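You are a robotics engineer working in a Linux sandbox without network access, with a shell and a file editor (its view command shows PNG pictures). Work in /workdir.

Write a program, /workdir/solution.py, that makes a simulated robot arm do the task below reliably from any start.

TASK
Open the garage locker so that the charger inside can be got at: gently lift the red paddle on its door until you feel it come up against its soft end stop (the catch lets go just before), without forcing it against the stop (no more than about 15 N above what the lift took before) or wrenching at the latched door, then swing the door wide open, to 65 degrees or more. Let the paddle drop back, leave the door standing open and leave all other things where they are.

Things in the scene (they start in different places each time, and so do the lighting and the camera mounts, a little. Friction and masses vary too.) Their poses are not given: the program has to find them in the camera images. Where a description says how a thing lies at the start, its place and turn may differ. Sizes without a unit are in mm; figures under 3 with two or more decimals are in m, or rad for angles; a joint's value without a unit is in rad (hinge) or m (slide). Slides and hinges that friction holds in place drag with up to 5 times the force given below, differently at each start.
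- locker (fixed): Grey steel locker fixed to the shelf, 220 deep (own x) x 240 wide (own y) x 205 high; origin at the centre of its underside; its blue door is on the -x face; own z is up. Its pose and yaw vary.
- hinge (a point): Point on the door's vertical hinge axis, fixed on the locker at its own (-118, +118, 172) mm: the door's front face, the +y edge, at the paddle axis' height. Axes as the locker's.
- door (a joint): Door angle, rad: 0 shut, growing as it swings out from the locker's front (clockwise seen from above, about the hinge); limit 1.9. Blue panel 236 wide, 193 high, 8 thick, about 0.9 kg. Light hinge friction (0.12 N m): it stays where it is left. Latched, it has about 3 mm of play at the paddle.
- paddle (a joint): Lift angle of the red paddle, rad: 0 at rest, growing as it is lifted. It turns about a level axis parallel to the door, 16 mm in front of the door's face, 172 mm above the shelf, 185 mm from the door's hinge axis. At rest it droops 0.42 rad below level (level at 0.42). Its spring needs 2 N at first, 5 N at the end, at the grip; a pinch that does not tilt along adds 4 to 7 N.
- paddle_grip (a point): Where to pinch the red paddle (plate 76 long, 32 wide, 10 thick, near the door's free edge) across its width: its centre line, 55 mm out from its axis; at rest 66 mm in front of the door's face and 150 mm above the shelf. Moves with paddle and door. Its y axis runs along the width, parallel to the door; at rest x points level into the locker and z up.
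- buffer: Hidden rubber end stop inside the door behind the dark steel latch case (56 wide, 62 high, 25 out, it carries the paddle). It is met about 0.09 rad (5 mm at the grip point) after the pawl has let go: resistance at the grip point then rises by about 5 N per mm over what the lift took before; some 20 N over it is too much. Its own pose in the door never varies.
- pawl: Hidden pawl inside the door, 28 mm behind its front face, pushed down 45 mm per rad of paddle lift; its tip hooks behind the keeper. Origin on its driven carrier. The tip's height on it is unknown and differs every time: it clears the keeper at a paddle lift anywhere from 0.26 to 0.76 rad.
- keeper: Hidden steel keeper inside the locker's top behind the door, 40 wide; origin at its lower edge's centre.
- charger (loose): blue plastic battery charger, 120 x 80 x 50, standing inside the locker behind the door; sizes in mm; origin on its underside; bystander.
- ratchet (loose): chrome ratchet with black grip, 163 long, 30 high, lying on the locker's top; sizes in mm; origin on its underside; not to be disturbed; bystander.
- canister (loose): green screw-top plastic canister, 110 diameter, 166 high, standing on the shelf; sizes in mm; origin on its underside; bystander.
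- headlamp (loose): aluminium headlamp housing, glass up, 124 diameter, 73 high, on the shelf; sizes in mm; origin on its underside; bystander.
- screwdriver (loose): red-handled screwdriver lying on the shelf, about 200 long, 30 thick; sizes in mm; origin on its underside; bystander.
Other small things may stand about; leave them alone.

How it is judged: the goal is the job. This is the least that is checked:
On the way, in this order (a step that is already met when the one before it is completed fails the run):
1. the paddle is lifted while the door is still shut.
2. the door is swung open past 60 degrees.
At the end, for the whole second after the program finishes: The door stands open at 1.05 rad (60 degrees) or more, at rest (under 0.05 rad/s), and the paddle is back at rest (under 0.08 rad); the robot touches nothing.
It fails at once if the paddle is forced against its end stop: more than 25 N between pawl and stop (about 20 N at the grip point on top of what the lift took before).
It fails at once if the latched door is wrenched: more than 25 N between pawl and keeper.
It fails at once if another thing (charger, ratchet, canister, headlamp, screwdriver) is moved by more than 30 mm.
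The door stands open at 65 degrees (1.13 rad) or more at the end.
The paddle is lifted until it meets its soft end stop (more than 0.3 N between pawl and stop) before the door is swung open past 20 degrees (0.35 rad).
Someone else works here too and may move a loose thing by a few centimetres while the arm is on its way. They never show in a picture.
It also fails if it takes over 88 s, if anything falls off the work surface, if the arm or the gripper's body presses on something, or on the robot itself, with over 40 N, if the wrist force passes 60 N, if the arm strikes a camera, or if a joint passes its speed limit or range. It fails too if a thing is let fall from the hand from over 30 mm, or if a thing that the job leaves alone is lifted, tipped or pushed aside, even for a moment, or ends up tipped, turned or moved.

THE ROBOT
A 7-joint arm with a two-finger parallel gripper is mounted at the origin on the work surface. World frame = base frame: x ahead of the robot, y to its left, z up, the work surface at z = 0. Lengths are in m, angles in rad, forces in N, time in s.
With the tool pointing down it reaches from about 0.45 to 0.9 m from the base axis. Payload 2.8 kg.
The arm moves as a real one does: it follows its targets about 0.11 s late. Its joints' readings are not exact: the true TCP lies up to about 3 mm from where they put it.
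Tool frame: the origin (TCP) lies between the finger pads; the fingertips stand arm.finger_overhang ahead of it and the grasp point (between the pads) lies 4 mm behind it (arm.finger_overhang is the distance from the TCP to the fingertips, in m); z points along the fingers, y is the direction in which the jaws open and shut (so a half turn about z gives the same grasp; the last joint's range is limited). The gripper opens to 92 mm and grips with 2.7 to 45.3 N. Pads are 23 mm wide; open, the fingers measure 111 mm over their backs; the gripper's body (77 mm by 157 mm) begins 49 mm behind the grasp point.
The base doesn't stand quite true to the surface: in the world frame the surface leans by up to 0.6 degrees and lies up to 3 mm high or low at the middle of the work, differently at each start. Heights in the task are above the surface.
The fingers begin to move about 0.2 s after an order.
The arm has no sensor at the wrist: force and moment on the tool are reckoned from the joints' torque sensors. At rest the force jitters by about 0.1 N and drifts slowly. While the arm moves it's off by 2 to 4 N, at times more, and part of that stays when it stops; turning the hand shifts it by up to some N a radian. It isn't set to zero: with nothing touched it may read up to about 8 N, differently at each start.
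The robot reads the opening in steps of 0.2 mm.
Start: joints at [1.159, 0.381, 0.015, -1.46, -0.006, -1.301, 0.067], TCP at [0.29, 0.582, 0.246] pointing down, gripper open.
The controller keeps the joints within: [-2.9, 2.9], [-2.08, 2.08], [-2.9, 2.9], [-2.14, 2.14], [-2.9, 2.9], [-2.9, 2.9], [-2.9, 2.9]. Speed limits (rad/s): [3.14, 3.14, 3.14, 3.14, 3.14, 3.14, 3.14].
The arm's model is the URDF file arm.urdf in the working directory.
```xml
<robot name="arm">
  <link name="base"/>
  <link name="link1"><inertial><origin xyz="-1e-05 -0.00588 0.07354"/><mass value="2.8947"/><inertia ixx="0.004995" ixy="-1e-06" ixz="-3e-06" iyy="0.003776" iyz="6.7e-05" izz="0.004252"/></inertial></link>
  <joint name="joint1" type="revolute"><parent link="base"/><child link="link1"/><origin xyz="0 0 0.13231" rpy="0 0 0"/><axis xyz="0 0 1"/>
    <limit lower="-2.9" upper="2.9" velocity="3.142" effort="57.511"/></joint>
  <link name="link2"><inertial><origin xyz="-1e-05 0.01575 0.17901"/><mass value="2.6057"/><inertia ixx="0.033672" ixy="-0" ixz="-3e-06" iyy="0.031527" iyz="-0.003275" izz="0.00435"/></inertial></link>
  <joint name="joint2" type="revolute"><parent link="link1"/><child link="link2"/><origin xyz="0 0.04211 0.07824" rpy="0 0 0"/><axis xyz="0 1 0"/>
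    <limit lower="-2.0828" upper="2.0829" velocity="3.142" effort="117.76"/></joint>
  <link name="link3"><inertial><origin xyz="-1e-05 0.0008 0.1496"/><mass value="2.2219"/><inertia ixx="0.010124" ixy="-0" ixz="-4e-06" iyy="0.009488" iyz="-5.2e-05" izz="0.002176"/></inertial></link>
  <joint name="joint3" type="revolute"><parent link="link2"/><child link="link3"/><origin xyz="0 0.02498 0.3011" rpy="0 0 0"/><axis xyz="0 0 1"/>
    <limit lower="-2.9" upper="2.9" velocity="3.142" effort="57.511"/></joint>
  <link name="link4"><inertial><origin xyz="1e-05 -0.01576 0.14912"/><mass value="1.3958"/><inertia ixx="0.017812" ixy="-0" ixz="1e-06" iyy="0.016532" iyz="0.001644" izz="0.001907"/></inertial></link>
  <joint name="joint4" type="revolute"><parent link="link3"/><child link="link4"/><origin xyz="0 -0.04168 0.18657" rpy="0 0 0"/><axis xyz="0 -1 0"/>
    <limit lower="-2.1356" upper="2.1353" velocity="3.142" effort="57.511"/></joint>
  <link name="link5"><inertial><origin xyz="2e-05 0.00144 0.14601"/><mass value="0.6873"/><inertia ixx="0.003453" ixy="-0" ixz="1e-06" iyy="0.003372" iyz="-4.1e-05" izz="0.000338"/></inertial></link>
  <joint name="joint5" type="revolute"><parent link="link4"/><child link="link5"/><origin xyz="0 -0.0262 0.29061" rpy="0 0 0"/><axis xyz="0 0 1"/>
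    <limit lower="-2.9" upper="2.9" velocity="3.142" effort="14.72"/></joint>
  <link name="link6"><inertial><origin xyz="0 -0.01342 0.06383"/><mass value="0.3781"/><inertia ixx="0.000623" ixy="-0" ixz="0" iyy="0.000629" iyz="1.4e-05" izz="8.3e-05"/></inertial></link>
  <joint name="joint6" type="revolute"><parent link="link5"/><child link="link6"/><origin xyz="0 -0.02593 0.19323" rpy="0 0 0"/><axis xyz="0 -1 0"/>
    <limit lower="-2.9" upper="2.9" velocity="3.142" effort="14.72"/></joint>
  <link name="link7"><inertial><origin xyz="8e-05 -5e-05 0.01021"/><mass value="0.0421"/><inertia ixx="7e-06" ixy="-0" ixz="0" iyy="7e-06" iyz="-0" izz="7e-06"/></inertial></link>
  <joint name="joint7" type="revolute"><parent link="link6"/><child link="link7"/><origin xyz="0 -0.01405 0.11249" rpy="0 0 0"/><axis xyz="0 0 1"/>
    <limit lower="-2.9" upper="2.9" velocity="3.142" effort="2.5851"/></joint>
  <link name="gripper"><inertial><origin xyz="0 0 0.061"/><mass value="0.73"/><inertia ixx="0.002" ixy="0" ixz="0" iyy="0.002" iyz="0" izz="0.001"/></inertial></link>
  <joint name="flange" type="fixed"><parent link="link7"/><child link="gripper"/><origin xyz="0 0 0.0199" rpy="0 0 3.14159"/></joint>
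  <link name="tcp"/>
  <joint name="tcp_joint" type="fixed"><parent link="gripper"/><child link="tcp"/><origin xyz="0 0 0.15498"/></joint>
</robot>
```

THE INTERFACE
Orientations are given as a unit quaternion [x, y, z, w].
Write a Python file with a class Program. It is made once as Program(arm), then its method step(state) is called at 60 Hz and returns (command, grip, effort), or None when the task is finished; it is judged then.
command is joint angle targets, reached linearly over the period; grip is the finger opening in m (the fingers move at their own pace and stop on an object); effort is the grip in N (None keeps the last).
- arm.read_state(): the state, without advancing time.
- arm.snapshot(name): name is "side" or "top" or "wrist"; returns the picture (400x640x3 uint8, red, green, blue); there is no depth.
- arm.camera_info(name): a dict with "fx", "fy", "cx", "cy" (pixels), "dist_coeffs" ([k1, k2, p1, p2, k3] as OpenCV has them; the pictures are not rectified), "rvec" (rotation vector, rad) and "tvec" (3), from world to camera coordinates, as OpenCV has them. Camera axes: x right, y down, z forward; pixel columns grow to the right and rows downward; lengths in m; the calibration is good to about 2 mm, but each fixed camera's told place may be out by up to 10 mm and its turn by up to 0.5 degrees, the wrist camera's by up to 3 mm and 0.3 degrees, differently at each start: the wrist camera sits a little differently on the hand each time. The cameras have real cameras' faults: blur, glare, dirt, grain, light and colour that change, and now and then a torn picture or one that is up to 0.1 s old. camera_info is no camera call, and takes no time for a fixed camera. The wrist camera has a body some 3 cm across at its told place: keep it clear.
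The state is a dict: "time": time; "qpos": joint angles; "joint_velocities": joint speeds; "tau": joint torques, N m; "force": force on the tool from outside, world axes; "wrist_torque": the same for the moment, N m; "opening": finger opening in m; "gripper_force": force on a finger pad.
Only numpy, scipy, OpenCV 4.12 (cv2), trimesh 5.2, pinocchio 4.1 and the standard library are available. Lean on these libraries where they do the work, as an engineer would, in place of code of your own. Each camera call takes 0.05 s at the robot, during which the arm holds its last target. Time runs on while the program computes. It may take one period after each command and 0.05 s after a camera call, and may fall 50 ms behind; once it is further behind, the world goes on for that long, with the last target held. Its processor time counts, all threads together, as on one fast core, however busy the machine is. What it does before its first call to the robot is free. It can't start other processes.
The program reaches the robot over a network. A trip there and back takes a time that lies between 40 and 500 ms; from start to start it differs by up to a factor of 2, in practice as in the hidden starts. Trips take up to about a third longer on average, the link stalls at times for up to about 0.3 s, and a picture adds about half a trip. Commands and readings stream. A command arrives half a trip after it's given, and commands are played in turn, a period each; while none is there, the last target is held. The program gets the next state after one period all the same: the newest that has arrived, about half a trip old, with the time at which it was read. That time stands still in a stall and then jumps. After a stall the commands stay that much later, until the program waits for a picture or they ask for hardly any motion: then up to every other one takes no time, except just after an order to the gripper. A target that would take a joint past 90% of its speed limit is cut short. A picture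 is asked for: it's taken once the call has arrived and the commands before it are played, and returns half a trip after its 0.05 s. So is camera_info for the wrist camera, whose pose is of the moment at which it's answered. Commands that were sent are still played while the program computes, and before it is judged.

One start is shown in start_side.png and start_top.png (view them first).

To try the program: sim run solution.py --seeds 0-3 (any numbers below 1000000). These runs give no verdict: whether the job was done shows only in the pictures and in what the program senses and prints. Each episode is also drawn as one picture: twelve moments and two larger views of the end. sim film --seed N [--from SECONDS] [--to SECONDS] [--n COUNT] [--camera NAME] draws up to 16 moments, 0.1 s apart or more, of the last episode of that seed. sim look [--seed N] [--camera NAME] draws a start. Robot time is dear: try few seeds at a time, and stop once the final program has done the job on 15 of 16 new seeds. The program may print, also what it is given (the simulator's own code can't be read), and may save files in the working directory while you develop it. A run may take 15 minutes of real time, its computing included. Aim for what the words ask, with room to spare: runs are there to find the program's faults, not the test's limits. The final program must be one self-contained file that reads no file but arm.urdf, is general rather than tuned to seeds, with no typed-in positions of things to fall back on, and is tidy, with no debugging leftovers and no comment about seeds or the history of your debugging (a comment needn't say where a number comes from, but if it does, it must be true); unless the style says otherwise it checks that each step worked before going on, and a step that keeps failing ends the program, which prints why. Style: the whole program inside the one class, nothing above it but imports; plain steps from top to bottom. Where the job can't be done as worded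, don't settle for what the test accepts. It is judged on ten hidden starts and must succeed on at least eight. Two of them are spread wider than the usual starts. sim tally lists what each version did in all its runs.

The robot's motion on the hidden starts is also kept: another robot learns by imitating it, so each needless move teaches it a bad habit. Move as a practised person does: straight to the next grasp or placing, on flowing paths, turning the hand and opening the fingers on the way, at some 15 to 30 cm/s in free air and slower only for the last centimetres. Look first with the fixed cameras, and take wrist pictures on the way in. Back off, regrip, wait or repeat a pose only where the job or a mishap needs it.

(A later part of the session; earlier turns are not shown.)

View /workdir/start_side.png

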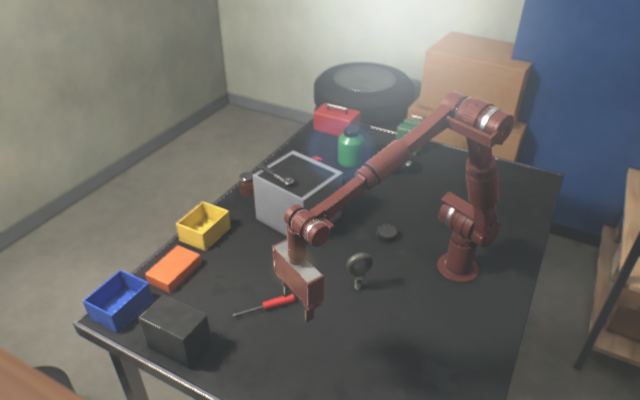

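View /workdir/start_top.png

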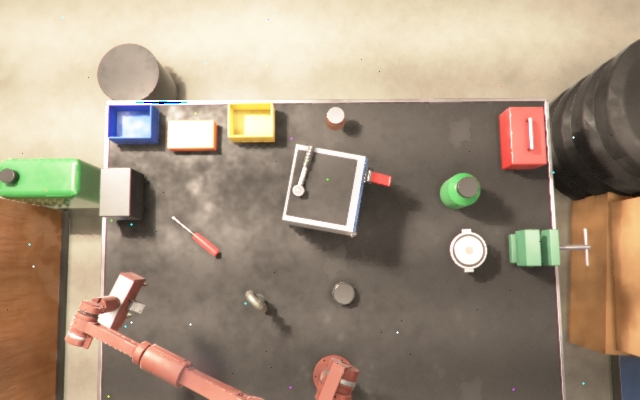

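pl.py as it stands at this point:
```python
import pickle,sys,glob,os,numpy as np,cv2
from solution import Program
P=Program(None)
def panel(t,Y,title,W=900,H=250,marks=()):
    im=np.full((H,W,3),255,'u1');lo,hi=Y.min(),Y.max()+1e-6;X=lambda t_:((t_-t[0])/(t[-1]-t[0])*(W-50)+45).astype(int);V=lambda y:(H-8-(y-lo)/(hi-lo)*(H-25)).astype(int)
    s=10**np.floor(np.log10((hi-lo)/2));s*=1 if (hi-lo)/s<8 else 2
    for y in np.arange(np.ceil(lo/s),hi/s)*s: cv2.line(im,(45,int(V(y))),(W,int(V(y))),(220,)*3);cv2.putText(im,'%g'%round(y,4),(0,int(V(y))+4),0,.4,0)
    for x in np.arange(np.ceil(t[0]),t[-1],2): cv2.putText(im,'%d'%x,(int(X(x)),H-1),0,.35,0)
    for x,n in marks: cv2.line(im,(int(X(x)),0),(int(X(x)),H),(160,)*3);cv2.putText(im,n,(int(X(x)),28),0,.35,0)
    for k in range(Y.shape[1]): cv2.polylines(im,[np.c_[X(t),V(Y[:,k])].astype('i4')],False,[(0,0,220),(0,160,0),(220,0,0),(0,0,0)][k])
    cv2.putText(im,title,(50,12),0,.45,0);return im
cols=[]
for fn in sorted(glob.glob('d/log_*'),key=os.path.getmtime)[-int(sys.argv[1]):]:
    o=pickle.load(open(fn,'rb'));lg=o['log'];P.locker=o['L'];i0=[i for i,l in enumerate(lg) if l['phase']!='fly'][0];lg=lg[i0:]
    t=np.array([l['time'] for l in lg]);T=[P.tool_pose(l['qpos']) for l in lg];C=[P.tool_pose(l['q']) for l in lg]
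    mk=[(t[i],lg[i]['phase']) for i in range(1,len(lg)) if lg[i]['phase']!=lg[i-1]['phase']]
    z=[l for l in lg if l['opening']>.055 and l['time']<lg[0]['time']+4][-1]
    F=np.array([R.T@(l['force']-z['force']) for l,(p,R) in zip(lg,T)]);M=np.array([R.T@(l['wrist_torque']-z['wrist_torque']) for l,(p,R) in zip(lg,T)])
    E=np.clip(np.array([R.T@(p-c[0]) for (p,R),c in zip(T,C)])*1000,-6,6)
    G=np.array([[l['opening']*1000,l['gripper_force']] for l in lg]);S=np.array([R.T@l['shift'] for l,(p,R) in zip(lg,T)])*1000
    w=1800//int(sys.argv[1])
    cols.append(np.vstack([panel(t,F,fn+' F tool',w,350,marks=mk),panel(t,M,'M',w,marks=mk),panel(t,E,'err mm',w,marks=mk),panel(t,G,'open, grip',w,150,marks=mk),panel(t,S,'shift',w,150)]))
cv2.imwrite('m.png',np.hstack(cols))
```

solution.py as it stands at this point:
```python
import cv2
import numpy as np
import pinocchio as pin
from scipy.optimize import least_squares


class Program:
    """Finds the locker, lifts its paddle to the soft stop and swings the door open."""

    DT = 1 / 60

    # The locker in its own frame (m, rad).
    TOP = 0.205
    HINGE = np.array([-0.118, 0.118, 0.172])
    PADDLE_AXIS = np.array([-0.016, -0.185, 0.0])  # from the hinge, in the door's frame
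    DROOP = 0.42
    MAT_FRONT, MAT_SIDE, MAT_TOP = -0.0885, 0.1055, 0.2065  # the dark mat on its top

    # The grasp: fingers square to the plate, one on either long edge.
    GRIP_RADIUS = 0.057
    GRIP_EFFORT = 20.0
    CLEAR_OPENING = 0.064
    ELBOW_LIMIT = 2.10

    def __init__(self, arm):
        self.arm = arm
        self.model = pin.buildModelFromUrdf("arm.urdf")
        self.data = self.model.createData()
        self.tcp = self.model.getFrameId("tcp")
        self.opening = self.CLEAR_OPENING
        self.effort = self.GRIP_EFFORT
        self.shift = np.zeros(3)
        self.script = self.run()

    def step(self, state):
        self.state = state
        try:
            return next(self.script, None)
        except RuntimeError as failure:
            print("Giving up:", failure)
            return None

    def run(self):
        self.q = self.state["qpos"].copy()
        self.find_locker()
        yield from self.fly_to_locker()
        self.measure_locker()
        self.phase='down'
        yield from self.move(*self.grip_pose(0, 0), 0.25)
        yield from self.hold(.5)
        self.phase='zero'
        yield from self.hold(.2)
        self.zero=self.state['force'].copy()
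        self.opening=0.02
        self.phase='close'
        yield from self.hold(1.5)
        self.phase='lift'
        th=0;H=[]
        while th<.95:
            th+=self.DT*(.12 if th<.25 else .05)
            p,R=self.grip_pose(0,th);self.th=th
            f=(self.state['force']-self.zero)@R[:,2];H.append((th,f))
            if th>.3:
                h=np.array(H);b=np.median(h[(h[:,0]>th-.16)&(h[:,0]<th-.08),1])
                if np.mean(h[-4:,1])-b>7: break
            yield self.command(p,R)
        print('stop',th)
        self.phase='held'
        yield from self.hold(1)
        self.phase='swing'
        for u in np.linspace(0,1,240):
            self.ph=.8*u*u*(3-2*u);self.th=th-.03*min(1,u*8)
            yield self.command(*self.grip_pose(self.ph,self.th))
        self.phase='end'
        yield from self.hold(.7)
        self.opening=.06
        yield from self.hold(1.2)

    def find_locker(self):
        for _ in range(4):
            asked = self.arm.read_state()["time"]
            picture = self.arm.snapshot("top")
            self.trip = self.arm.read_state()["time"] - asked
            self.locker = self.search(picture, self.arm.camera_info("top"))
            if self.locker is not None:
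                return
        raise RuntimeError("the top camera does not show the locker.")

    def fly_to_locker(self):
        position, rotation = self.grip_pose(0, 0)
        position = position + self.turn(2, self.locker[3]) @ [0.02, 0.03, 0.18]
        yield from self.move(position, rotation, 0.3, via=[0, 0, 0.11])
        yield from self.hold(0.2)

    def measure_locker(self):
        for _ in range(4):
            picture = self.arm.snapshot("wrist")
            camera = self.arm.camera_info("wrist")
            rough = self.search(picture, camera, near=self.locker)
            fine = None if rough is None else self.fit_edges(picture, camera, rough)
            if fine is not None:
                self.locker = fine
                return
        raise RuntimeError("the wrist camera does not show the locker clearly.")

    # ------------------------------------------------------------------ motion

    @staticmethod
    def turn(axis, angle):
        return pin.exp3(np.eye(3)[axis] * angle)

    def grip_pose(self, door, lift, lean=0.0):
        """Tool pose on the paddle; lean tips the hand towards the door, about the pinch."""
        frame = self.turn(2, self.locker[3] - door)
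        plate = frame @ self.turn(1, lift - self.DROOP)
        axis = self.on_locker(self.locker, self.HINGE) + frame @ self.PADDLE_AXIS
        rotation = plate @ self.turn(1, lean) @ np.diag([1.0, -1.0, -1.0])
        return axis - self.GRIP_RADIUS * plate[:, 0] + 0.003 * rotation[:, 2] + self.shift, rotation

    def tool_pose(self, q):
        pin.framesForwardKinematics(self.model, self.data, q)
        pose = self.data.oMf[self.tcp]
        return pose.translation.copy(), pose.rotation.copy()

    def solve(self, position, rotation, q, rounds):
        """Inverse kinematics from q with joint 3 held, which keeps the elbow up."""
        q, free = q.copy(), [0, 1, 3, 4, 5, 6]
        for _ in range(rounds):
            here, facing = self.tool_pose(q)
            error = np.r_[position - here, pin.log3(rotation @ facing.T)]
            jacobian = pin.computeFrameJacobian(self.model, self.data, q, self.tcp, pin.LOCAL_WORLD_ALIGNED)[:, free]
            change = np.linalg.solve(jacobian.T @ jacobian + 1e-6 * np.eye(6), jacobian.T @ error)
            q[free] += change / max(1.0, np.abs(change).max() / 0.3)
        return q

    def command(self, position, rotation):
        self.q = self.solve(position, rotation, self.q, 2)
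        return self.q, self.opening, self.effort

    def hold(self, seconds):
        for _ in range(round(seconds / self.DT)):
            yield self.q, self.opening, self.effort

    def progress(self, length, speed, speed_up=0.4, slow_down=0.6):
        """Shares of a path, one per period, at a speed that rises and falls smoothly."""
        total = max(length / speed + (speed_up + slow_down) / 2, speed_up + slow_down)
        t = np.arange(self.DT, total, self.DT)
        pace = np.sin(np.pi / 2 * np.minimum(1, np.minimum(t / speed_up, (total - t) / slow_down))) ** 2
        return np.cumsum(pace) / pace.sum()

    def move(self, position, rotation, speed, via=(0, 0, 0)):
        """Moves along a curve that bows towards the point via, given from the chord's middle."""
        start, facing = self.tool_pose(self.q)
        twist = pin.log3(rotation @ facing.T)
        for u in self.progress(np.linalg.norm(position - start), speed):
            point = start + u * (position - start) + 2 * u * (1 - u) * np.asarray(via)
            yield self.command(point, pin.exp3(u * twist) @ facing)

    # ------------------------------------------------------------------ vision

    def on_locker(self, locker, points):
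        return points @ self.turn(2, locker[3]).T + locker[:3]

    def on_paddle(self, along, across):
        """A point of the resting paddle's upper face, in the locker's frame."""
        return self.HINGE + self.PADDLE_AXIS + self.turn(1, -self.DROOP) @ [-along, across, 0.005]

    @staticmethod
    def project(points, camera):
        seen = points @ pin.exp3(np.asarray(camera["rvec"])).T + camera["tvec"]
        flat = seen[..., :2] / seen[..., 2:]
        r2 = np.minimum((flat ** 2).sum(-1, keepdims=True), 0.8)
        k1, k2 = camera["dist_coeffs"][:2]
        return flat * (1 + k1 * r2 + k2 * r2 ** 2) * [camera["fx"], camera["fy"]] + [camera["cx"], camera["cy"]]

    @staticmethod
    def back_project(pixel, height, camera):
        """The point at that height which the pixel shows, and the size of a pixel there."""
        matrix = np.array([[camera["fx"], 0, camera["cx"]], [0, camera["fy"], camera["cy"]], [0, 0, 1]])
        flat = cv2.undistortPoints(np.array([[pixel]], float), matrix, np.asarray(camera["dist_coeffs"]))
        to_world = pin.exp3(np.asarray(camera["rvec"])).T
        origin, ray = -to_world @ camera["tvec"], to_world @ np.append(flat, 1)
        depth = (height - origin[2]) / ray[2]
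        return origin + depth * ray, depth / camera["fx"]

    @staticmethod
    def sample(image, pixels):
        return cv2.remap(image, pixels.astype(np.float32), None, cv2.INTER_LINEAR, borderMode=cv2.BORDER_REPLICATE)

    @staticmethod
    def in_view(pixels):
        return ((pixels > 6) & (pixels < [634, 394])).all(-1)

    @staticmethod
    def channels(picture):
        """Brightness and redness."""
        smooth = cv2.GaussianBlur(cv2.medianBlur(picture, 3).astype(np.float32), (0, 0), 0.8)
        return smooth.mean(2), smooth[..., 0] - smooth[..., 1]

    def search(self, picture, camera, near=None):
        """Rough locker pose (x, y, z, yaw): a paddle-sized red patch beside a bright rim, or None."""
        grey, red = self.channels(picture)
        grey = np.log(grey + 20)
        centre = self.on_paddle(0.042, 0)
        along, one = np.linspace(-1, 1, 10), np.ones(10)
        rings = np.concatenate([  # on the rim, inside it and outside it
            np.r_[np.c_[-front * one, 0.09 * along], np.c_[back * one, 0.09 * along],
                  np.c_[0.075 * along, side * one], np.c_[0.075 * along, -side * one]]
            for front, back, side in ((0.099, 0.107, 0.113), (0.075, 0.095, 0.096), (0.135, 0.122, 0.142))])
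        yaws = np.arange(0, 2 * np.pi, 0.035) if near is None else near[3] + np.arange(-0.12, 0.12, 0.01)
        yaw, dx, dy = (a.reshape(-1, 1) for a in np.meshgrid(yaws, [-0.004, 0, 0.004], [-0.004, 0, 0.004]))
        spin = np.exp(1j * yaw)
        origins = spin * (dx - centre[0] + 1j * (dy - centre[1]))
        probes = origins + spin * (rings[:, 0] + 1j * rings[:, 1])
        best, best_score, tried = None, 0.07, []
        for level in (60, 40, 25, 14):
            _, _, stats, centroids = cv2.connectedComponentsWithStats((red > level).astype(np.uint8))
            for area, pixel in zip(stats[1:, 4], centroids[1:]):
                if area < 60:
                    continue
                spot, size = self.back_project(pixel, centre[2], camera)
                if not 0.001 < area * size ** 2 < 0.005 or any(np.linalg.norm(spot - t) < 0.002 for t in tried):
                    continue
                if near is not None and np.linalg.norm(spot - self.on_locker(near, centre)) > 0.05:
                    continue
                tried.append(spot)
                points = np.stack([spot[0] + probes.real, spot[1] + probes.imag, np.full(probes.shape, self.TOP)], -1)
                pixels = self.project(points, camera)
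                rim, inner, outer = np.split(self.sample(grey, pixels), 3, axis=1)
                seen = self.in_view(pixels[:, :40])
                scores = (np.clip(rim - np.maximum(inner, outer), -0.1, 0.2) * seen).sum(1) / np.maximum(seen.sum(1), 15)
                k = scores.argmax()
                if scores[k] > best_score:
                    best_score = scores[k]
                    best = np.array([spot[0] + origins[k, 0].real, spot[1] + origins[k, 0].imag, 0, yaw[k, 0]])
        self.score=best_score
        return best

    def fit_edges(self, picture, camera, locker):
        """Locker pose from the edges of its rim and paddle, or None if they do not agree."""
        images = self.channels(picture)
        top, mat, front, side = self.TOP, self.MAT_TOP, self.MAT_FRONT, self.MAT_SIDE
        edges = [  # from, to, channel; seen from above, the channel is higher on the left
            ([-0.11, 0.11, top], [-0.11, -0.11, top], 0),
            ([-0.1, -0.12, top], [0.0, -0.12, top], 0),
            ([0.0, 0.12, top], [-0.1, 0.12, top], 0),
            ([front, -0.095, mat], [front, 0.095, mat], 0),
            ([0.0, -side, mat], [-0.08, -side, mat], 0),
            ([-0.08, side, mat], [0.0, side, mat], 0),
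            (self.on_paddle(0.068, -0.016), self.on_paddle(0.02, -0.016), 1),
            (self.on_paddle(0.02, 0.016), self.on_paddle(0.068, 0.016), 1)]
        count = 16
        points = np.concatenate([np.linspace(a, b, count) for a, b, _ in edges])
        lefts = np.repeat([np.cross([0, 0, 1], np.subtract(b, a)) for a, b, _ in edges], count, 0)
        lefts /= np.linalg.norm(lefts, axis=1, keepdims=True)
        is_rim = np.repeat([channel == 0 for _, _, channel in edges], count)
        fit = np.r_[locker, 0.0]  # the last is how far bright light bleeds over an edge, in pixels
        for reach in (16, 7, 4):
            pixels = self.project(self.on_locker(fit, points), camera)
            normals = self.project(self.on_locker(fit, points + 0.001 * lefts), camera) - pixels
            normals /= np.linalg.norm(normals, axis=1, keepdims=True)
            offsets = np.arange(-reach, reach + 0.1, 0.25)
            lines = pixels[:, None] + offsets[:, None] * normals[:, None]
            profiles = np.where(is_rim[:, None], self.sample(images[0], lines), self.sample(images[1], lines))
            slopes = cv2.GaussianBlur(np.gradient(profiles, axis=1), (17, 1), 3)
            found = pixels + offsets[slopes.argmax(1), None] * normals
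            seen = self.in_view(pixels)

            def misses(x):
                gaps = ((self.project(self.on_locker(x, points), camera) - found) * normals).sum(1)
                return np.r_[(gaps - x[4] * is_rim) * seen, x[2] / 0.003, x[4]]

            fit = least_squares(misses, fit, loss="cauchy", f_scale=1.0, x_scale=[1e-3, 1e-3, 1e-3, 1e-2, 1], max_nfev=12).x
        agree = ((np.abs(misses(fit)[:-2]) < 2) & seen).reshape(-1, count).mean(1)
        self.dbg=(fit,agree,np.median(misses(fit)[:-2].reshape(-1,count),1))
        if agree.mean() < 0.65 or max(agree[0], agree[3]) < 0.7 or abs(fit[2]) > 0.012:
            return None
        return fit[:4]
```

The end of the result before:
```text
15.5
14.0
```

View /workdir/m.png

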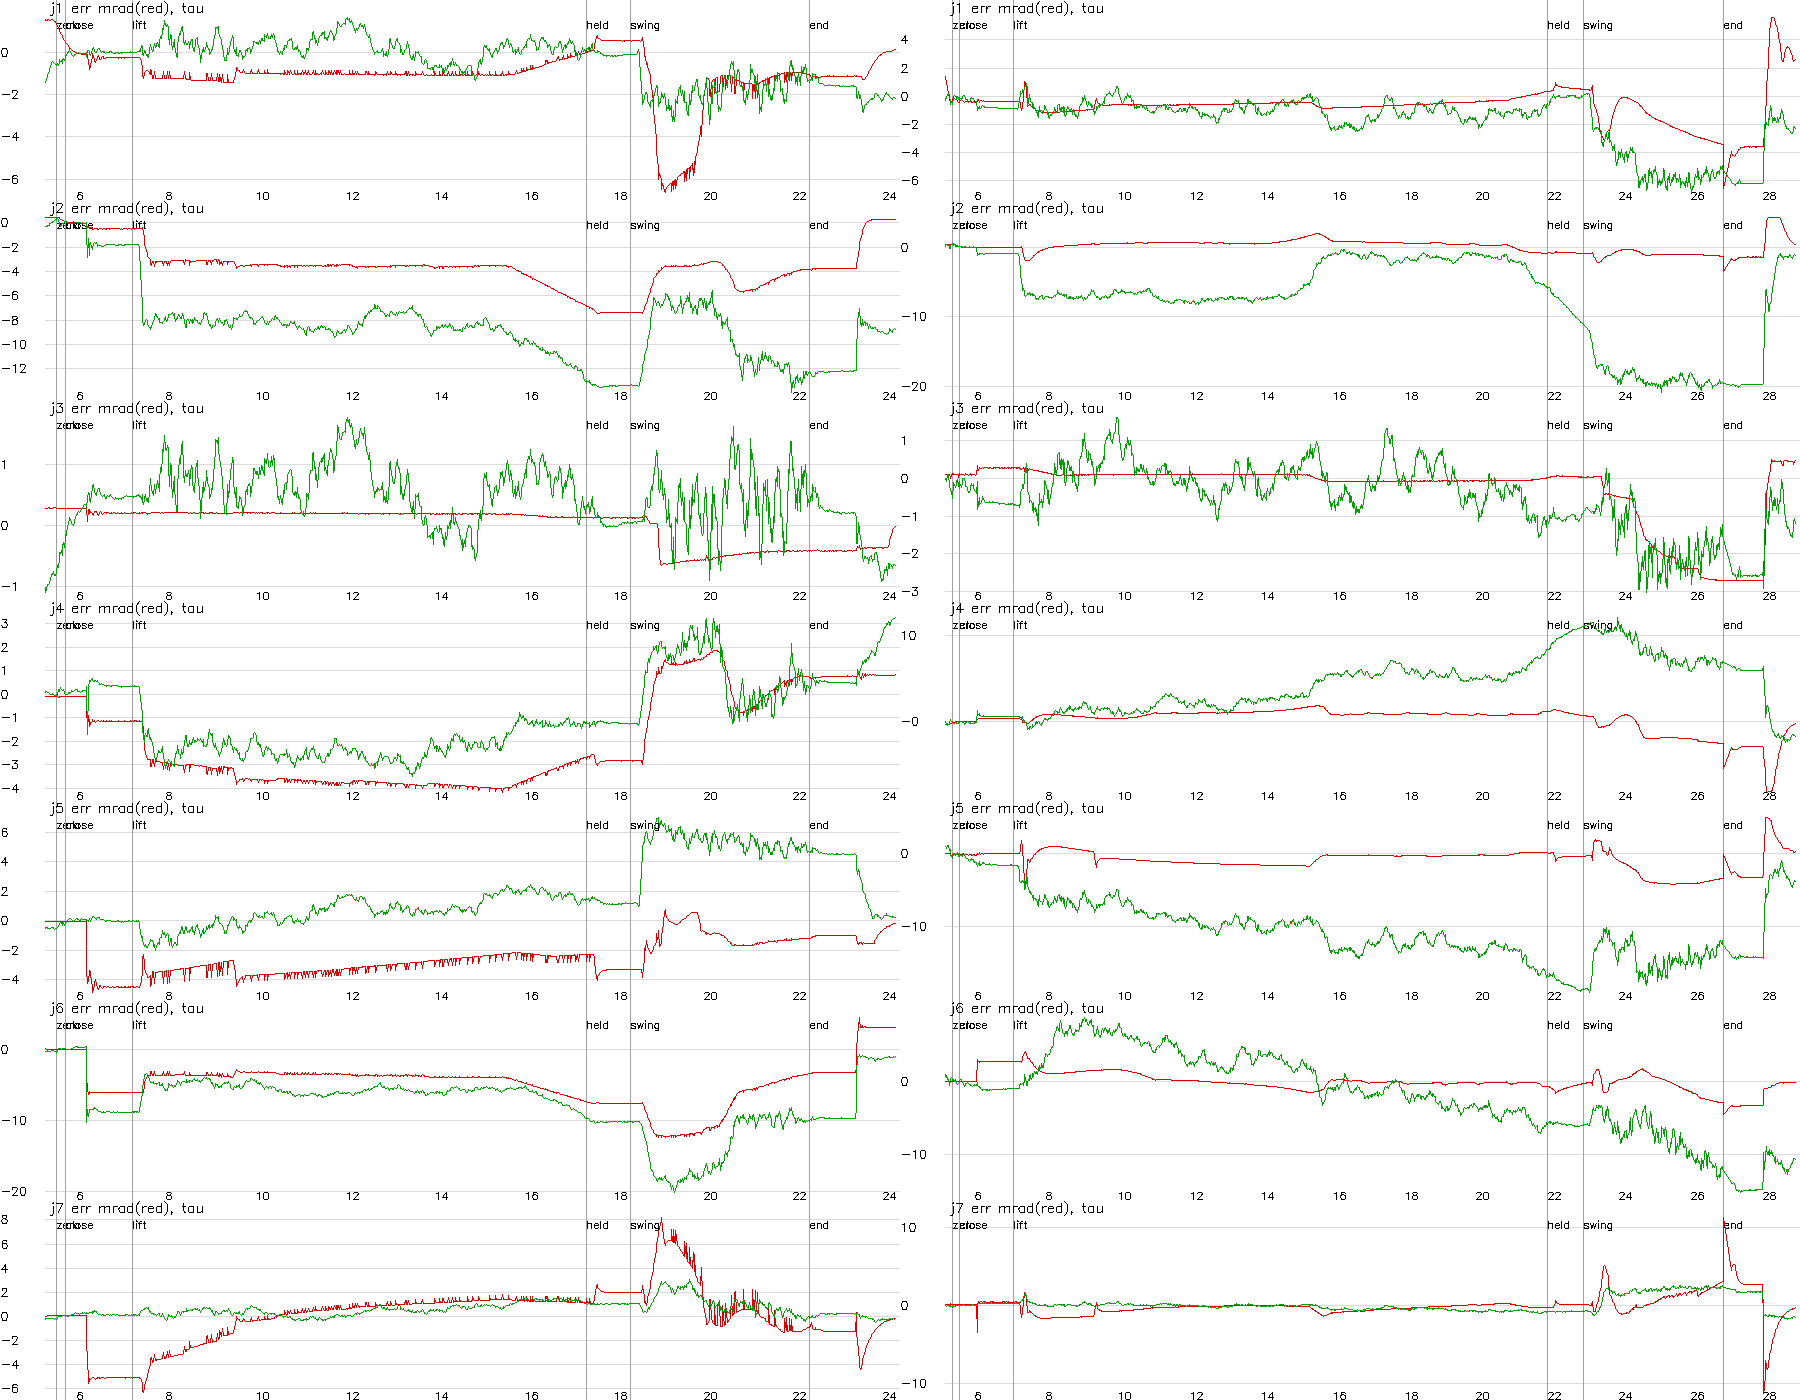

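```bash
cd /workdir; python3 - <<'E'
s=open('solution.py').read()
vision=s[s.index("    # ------------------------------------------------------------------ vision"):]
head='''import cv2
import numpy as np
import pinocchio as pin
from scipy.optimize import least_squares


class Program:
    """Finds the locker, lifts its paddle to the soft stop and swings the door open."""

    DT = 1 / 60

    # The locker in its own frame (m, rad).
    TOP = 0.205
    HINGE = np.array([-0.118, 0.118, 0.172])
    PADDLE_AXIS = np.array([-0.016, -0.185, 0.0])  # from the hinge, in the door's frame
    DROOP = 0.42
    MAT_FRONT, MAT_SIDE, MAT_TOP = -0.0885, 0.1055, 0.2065  # the dark mat on its top
    SWING_RADIUS = 0.198  # from the hinge to the pinch
    CLEAR_OF_KEEPER = 0.22  # door angle from which the pawl cannot catch again
    OPEN_ENOUGH = 1.16

    # The pinch: fingers square to the plate, one on either long edge.
    GRIP_RADIUS = 0.057
    GRIP_EFFORT = 17.0
    FULL_OPENING, CLEAR_OPENING, PINCH_OPENING = 0.092, 0.062, 0.02

    # Forces (N).
    STOP_RISE = 6.5  # over the lift so far: the end stop
    LATCHED_PULL = 11.0
    BLOCKED_PULL = 20.0

    ELBOW_LIMIT = 2.10

    def __init__(self, arm):
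        self.arm = arm
        self.model = pin.buildModelFromUrdf("arm.urdf")
        self.data = self.model.createData()
        self.tcp = self.model.getFrameId("tcp")
        self.opening = self.FULL_OPENING
        self.door = 0.0
        self.lift = 0.0
        self.shift = np.zeros(3)  # how far the hand has given way to the paddle
        self.state = None
        self.stale = 0  # periods without a new reading
        self.script = self.run()

    def step(self, state):
        self.stale = self.stale + 1 if self.state and state["time"] == self.state["time"] else 0
        self.state = state
        try:
            return next(self.script, None)
        except RuntimeError as failure:
            print("Giving up:", failure)
            return None

    # ------------------------------------------------------------------- the job

    def run(self):
        self.q = self.state["qpos"].copy()
        self.find_locker()
        yield from self.look_at_locker()
        for _ in range(3):
            trouble = yield from self.pinch_paddle()
            if not trouble and self.door < self.CLEAR_OF_KEEPER:
                trouble = yield from self.unlatch()
            if not trouble:
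                trouble = yield from self.swing_door()
            yield from self.let_go()
            self.measure_door()
            if self.door >= self.OPEN_ENOUGH:
                print(f"Done: the door stands open at {np.degrees(self.door):.0f} degrees.")
                return
            print(f"The door is only at {np.degrees(self.door):.0f} degrees: {trouble or 'it did not follow'}.")
            if self.state["time"] > 60:
                break
        raise RuntimeError("the door would not open.")

    def find_locker(self):
        """Rough locker pose from the top camera; also the link's delay and the wrist camera's mount."""
        asked = self.arm.read_state()["time"]
        self.wrist = self.arm.camera_info("wrist")
        state = self.arm.read_state()
        self.trip = state["time"] - asked
        world_to_camera = pin.SE3(pin.exp3(np.asarray(self.wrist["rvec"])), np.asarray(self.wrist["tvec"]))
        position, rotation = self.tool_pose(state["qpos"])
        self.tool_to_camera = world_to_camera * pin.SE3(rotation, position)
        for _ in range(5):
            self.locker = self.search(self.arm.snapshot("top"), self.arm.camera_info("top"))
            if self.locker is not None:
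                return
        raise RuntimeError("the top camera does not show the locker.")

    def look_at_locker(self):
        """Arcs over the locker to above the paddle and takes the exact pose from a wrist picture."""
        grip, rotation = self.grip_pose(0, 0)
        views = ([0.02, 0.03, 0.18], [-0.02, 0.04, 0.22], [0.04, 0.02, 0.21])  # the later ones dodge glare
        for view, bow in zip(views, (0.11, 0, 0)):
            position = grip + self.turn(2, self.locker[3]) @ view
            via = (self.tool_pose(self.q)[0] + position) / 2 + [0, 0, bow]
            yield from self.move(position, rotation, via, 0.3)
            yield from self.hold(0.2)
            for _ in range(2):
                picture, camera = self.wrist_picture()
                rough = self.search(picture, camera, near=self.locker)
                exact = None if rough is None else self.fit_edges(picture, camera, rough)
                if exact is not None:
                    self.locker = exact
                    return
        raise RuntimeError("the wrist camera does not show the locker clearly.")

    def pinch_paddle(self):
        """Comes down astride the paddle and closes on it. Like the next steps, returns what went wrong."""
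        self.lift = 0.0
        self.opening = self.CLEAR_OPENING
        position, rotation = self.grip_pose(self.door, 0)
        via = np.r_[position[:2], (position[2] + self.tool_pose(self.q)[0][2]) / 2]
        yield from self.move(position, rotation, via, 0.22, slow_down=0.8)
        self.opening = self.PINCH_OPENING
        free_forces = [self.state["force"]]
        for _ in range(round(2.5 / self.DT)):
            if self.state["opening"] > 0.045:
                free_forces.append(self.state["force"])
            if self.state["gripper_force"] > self.GRIP_EFFORT / 2 and self.state["opening"] < 0.04:
                break
            yield from self.hold(self.DT)
        self.force_zero = np.mean(free_forces[-4:], axis=0)
        yield from self.hold(0.1)
        if not self.holding():
            return "the fingers did not close on the paddle"
        # The closing fingers have drawn the hand towards the paddle's middle: follow them.
        drawn = (self.tool_pose(self.state["qpos"])[0] - position) @ rotation[:, 1]
        for _ in range(10):
            self.shift += drawn / 10 * rotation[:, 1]
            yield self.follow_paddle()

    def unlatch(self):
        """Lifts the paddle to its stop, then tries the door with a short, slow pull."""
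        record, shut = [], self.door
        for extra in (0, 2, 4):
            trouble = yield from self.lift_to_stop(record, self.STOP_RISE + extra)
            if trouble:
                return trouble
            eased = self.lift - 0.06  # off the stop's pressure, but the pawl stays clear
            while self.door < shut + 0.055 and self.pull() < self.LATCHED_PULL:
                self.lift = max(eased, self.lift - 0.25 * self.DT)
                self.door += 0.045 * self.caution() * self.DT
                yield self.follow_paddle()
            if self.door >= shut + 0.055:
                return None
            print("The door is still latched: lifting further.")
            while self.door > shut:
                self.door = max(shut, self.door - 0.12 * self.DT)
                yield self.follow_paddle()
            yield from self.hold(0.3 + self.trip)
        return "the catch did not let go"

    def lift_to_stop(self, record, stop_rise):
        """Lifts, the hand tilting along, until the resistance rises over what the lift took before."""
        speed = 0.0
        while self.lift < 1.05:
            if not self.holding():
                return "the paddle slipped out of the fingers"
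            record.append((self.lift, self.force() @ self.tool_pose(self.q)[1][:, 2]))
            lifts, forces = np.array(record).T
            rise = 0.0
            if self.lift > 0.28:
                before = (lifts > self.lift - 0.22) & (lifts < self.lift - 0.11)
                rise = forces[-4:].mean() - forces[before].mean()
            if rise > stop_rise:
                return None
            # The stop comes at 0.35 rad at the earliest; a rising resistance slows the lift further.
            wanted = np.interp(self.lift, [0.2, 0.3], [0.22, 0.08]) * np.interp(rise, [2, 5], [1, 0.45])
            speed += 0.25 * (wanted * self.caution() - speed)
            self.lift += speed * self.DT
            yield self.follow_paddle()
        return "no end stop was felt"

    def swing_door(self):
        """Swings the door on its arc, lowering the paddle once the pawl is past the keeper."""
        start, held = self.door, self.lift
        end, lift, lean = self.plan_swing_end()
        lower_from = max(start, self.CLEAR_OF_KEEPER)
        for u in self.progress((end - start) * self.SWING_RADIUS, 0.15, 0.7, 0.7):
            if not self.holding():
                return "the paddle slipped out of the fingers"
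            if self.pull() > self.BLOCKED_PULL:
                return "something holds it back"
            self.door = start + u * (end - start)
            blend = np.sin(np.pi / 2 * np.clip((self.door - lower_from) / (end - lower_from), 0, 1))
            blend *= min(1, 4 * blend)
            self.lift = held + blend * (lift - held)
            yield self.follow_paddle(blend * lean)

    def plan_swing_end(self):
        """Door angle, paddle lift and lean at the end of the swing.

        The open door brings the hand near the base, where the elbow may run out of travel. Then the
        hand stays tipped towards the door: by keeping the paddle partly up and, if need be, by leaning.
        """
        highest = np.clip(self.lift - 0.06, 0.06, 0.45) if self.lift else 0.3
        q = self.q
        for door, most in ((1.33, highest), (1.26, 0.6), (1.21, 0.65)):
            for tip in np.append(np.arange(0.06, most, 0.04), most):
                lift = min(tip, highest)
                q = self.solve(*self.grip_pose(door, lift, tip - lift), q, 12 if q is self.q else 3)
                if abs(q[3]) < self.ELBOW_LIMIT:
                    return door, lift, tip - lift
        return door, lift, tip - lift

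    def let_go(self):
        """Opens the fingers, so that the paddle drops back, and rises clear."""
        self.opening = self.CLEAR_OPENING
        for _ in range(round(2.5 / self.DT)):
            if self.state["opening"] > 0.04:
                break
            yield from self.hold(self.DT)
        else:
            raise RuntimeError("the fingers do not open.")
        start, rotation = self.tool_pose(self.q)
        end = np.r_[start[:2], self.TOP + 0.04]
        yield from self.move(end, rotation, (start + end) / 2, 0.2, slow_down=0.4)
        yield from self.hold(0.15)

    def measure_door(self):
        """Door angle from the bearing of the resting paddle about the hinge, in a wrist picture."""
        hinge = self.on_locker(self.locker, self.HINGE)
        centre = self.on_locker(self.locker, self.on_paddle(0.042, 0))
        shut = complex(*(centre - hinge)[:2])
        for _ in range(3):
            picture, camera = self.wrist_picture()
            for spot in self.red_patches(self.channels(picture)[1], camera, centre[2]):
                seen = complex(*(spot - hinge)[:2])
                door = np.angle(shut / seen)
                if abs(abs(seen) - abs(shut)) < 0.012 and abs(door - self.door) < 0.5:
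                    self.door = door if door > 0.03 else 0.0
                    return
        print("The wrist camera does not show the paddle: going by how far the hand took the door.")

    # --------------------------------------------------------------------- touch

    def force(self):
        return self.state["force"] - self.force_zero

    def pull(self):
        """Force with which the door resists opening."""
        return self.force() @ self.turn(2, self.locker[3] - self.door)[:, 0]

    def holding(self):
        return 0.027 < self.state["opening"] < 0.037

    def caution(self):
        """Speed factor for moves by feel: less on a slow link, none while it stalls."""
        return 0.0 if self.stale > 3 else min(1.0, 0.35 / (self.trip + 0.15))

    def follow_paddle(self, lean=0.0):
        """Command for the present door angle and lift, giving way to sideways load on the paddle."""
        across = self.tool_pose(self.q)[1][:, 1]
        load = self.force() @ across
        excess = np.clip(load - np.clip(load, -3, 3), -10, 10)
        self.shift += 0.0005 * excess * self.caution() * self.DT * across
        return self.command(*self.grip_pose(self.door, self.lift, lean))

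'''
motion=s[s.index("    # ------------------------------------------------------------------ motion"):s.index("    # ------------------------------------------------------------------ vision")]
motion=motion.replace("self.effort","self.GRIP_EFFORT").replace("speed_up=0.4, slow_down=0.6):","speed_up, slow_down):")
motion=motion[:motion.index("    def move(")]+'''    def move(self, position, rotation, via, speed, slow_down=0.6):
        """Moves along a curve that bows towards the point via, turning the hand on the way."""
        start, facing = self.tool_pose(self.q)
        twist = pin.log3(rotation @ facing.T)
        for u in self.progress(np.linalg.norm(position - start), speed, 0.4, slow_down):
            point = (1 - u) ** 2 * start + 2 * u * (1 - u) * via + u ** 2 * position
            yield self.command(point, pin.exp3(u * twist) @ facing)

'''
a=vision.index("        best, best_score, tried"); b=vision.index("    def fit_edges")
vision=vision[:a]+'''        best, best_score = None, 0.07
        for spot in self.red_patches(red, camera, centre[2]):
            if near is not None and np.linalg.norm(spot - self.on_locker(near, centre)) > 0.05:
                continue
            points = np.stack([spot[0] + probes.real, spot[1] + probes.imag, np.full(probes.shape, self.TOP)], -1)
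            pixels = self.project(points, camera)
            rim, inner, outer = np.split(self.sample(grey, pixels), 3, axis=1)
            seen = self.in_view(pixels[:, :rim.shape[1]])
            contrast = np.clip(rim - np.maximum(inner, outer), -0.1, 0.2)
            scores = (contrast * seen).sum(1) / np.maximum(seen.sum(1), 15)
            k = scores.argmax()
            if scores[k] > best_score:
                best_score = scores[k]
                best = np.array([spot[0] + origins[k, 0].real, spot[1] + origins[k, 0].imag, 0, yaw[k, 0]])
        return best

'''+vision[b:]
vision=vision.replace('''    def search(''','''    def red_patches(self, red, camera, height):
        """World positions of the red patches that would be about the paddle's size at that height."""
        spots = []
        for level in (80, 60, 40, 25, 14):
            _, _, stats, centroids = cv2.connectedComponentsWithStats((red > level).astype(np.uint8))
            for area, pixel in zip(stats[1:, cv2.CC_STAT_AREA], centroids[1:]):
                if area > 60:
                    spot, size = self.back_project(pixel, height, camera)
                    if 0.001 < area * size ** 2 < 0.005 and all(np.linalg.norm(spot - s) > 0.002 for s in spots):
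                        spots.append(spot)
        return spots

    def search(''')
vision=vision.replace('''    def on_locker(''','''    def wrist_picture(self):
        """A wrist picture, with the camera's pose from the joint readings of that moment."""
        picture = self.arm.snapshot("wrist")
        position, rotation = self.tool_pose(self.arm.read_state()["qpos"])
        pose = self.tool_to_camera * pin.SE3(rotation, position).inverse()
        return picture, {**self.wrist, "rvec": pin.log3(pose.rotation), "tvec": pose.translation.copy()}

    def on_locker(''')
import re
vision=re.sub(r"        self.dbg=.*\n","",vision)
open('solution.py','w').write(head+motion+vision)
E
cat > wrap.txt <<'E'

import pickle as _pk
_P=Program
def _ph(name,short):
    def f(s,*a):
        s.phase=short
        r=yield from getattr(_P,name)(s,*a)
        if short=='lift': s.phase='pull';print('stop at %.2f t=%.1f'%(s.lift,s.state['time']))
        return r
    return f
class Program(_P):
    pinch_paddle=_ph('pinch_paddle','pinch');lift_to_stop=_ph('lift_to_stop','lift');swing_door=_ph('swing_door','swing');let_go=_ph('let_go','let')
    def __init__(s,arm):
        _P.__init__(s,arm);s.log=[];s.phase='fly';s.pics=[];s.force_zero=np.zeros(3)
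    def wrist_picture(s):
        r=_P.wrist_picture(s);s.pics.append(r);return r
    def plan_swing_end(s):
        r=_P.plan_swing_end(s);print('plan',np.round(r,2),'=%.0f deg'%np.degrees(r[0]));return r
    def step(s,st):
        r=_P.step(s,st)
        s.log.append(dict(st,q=s.q.copy(),phase=s.phase,th=s.lift,ph=s.door,shift=s.shift.copy(),zero=s.force_zero))
        if r is None:
            n='d/log_%06d.pkl'%(s.locker[0]*1e6);print(n,np.round(s.locker,4).tolist(),'trip',round(s.trip,3),'pics',len(s.pics),'shift',np.round(s.shift*1000,1))
            _pk.dump(dict(log=s.log,L=s.locker,pics=s.pics),open(n,'wb'))
        return r
E
sed -i "s/(l\['force'\]-z\['force'\])/(l['force']-lg[-1]['zero'])/" pl.py
cat solution.py wrap.txt > dev.py; sim run dev.py --seeds 0,5,7; python3 pl.py 3
```

View /workdir/m.png

```text
seed 0: ran (21.67 s, 0.29 s of it while the program computed)
  peaks (forces smoothed over 0.04 s; joint_speed as a share of its limit): {'wrist_N': 10.94, 'joint_speed': 0.28}
  printed:
    stop at 0.85 t=15.2
    plan [1.33 0.3  0.  ] =76 deg
    Done: the door stands open at 77 degrees.
    d/log_603753.pkl [0.6038, 0.1663, 0.0033, 1.4868] trip 0.05 pics 2 shift [-1.   0.9 -0. ]
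seed 5: ran (20.47 s, 0.23 s of it while the program computed)
  peaks (forces smoothed over 0.04 s; joint_speed as a share of its limit): {'wrist_N': 23.76, 'joint_speed': 0.3}
  printed:
    stop at 0.28 t=7.3
    plan [1.26 0.16 0.34] =72 deg
    The door is only at 11 degrees: something holds it back.
    stop at 0.30 t=14.3
    plan [1.26 0.18 0.32] =72 deg
    Done: the door stands open at 71 degrees.
    d/log_587234.pkl [0.5872, 0.162, 0.0001, 1.348] trip 0.05 pics 3 shift [0.1 0.6 0. ]
seed 7: ran (18.45 s, 0.25 s of it while the program computed)
  peaks (forces smoothed over 0.04 s; joint_speed as a share of its limit): {'wrist_N': 42.3, 'joint_speed': 0.41}
  printed:
    stop at 0.32 t=8.1
    plan [1.26 0.2  0.3 ] =72 deg
    The door is only at 14 degrees: something holds it back.
    plan [1.26 0.3  0.2 ] =72 deg
    Done: the door stands open at 70 degrees.
    d/log_575183.pkl [0.5752, 0.1867, 0.0029, 1.3958] trip 0.058 pics 3 shift [ 1.8 -0.2  0. ]
seed 0 drawn, picture: /workdir/pics/film_11_0.png
seed 5 drawn, picture: /workdir/pics/film_11_5.png
seed 7 drawn, picture: /workdir/pics/film_11_7.png
3 run
```

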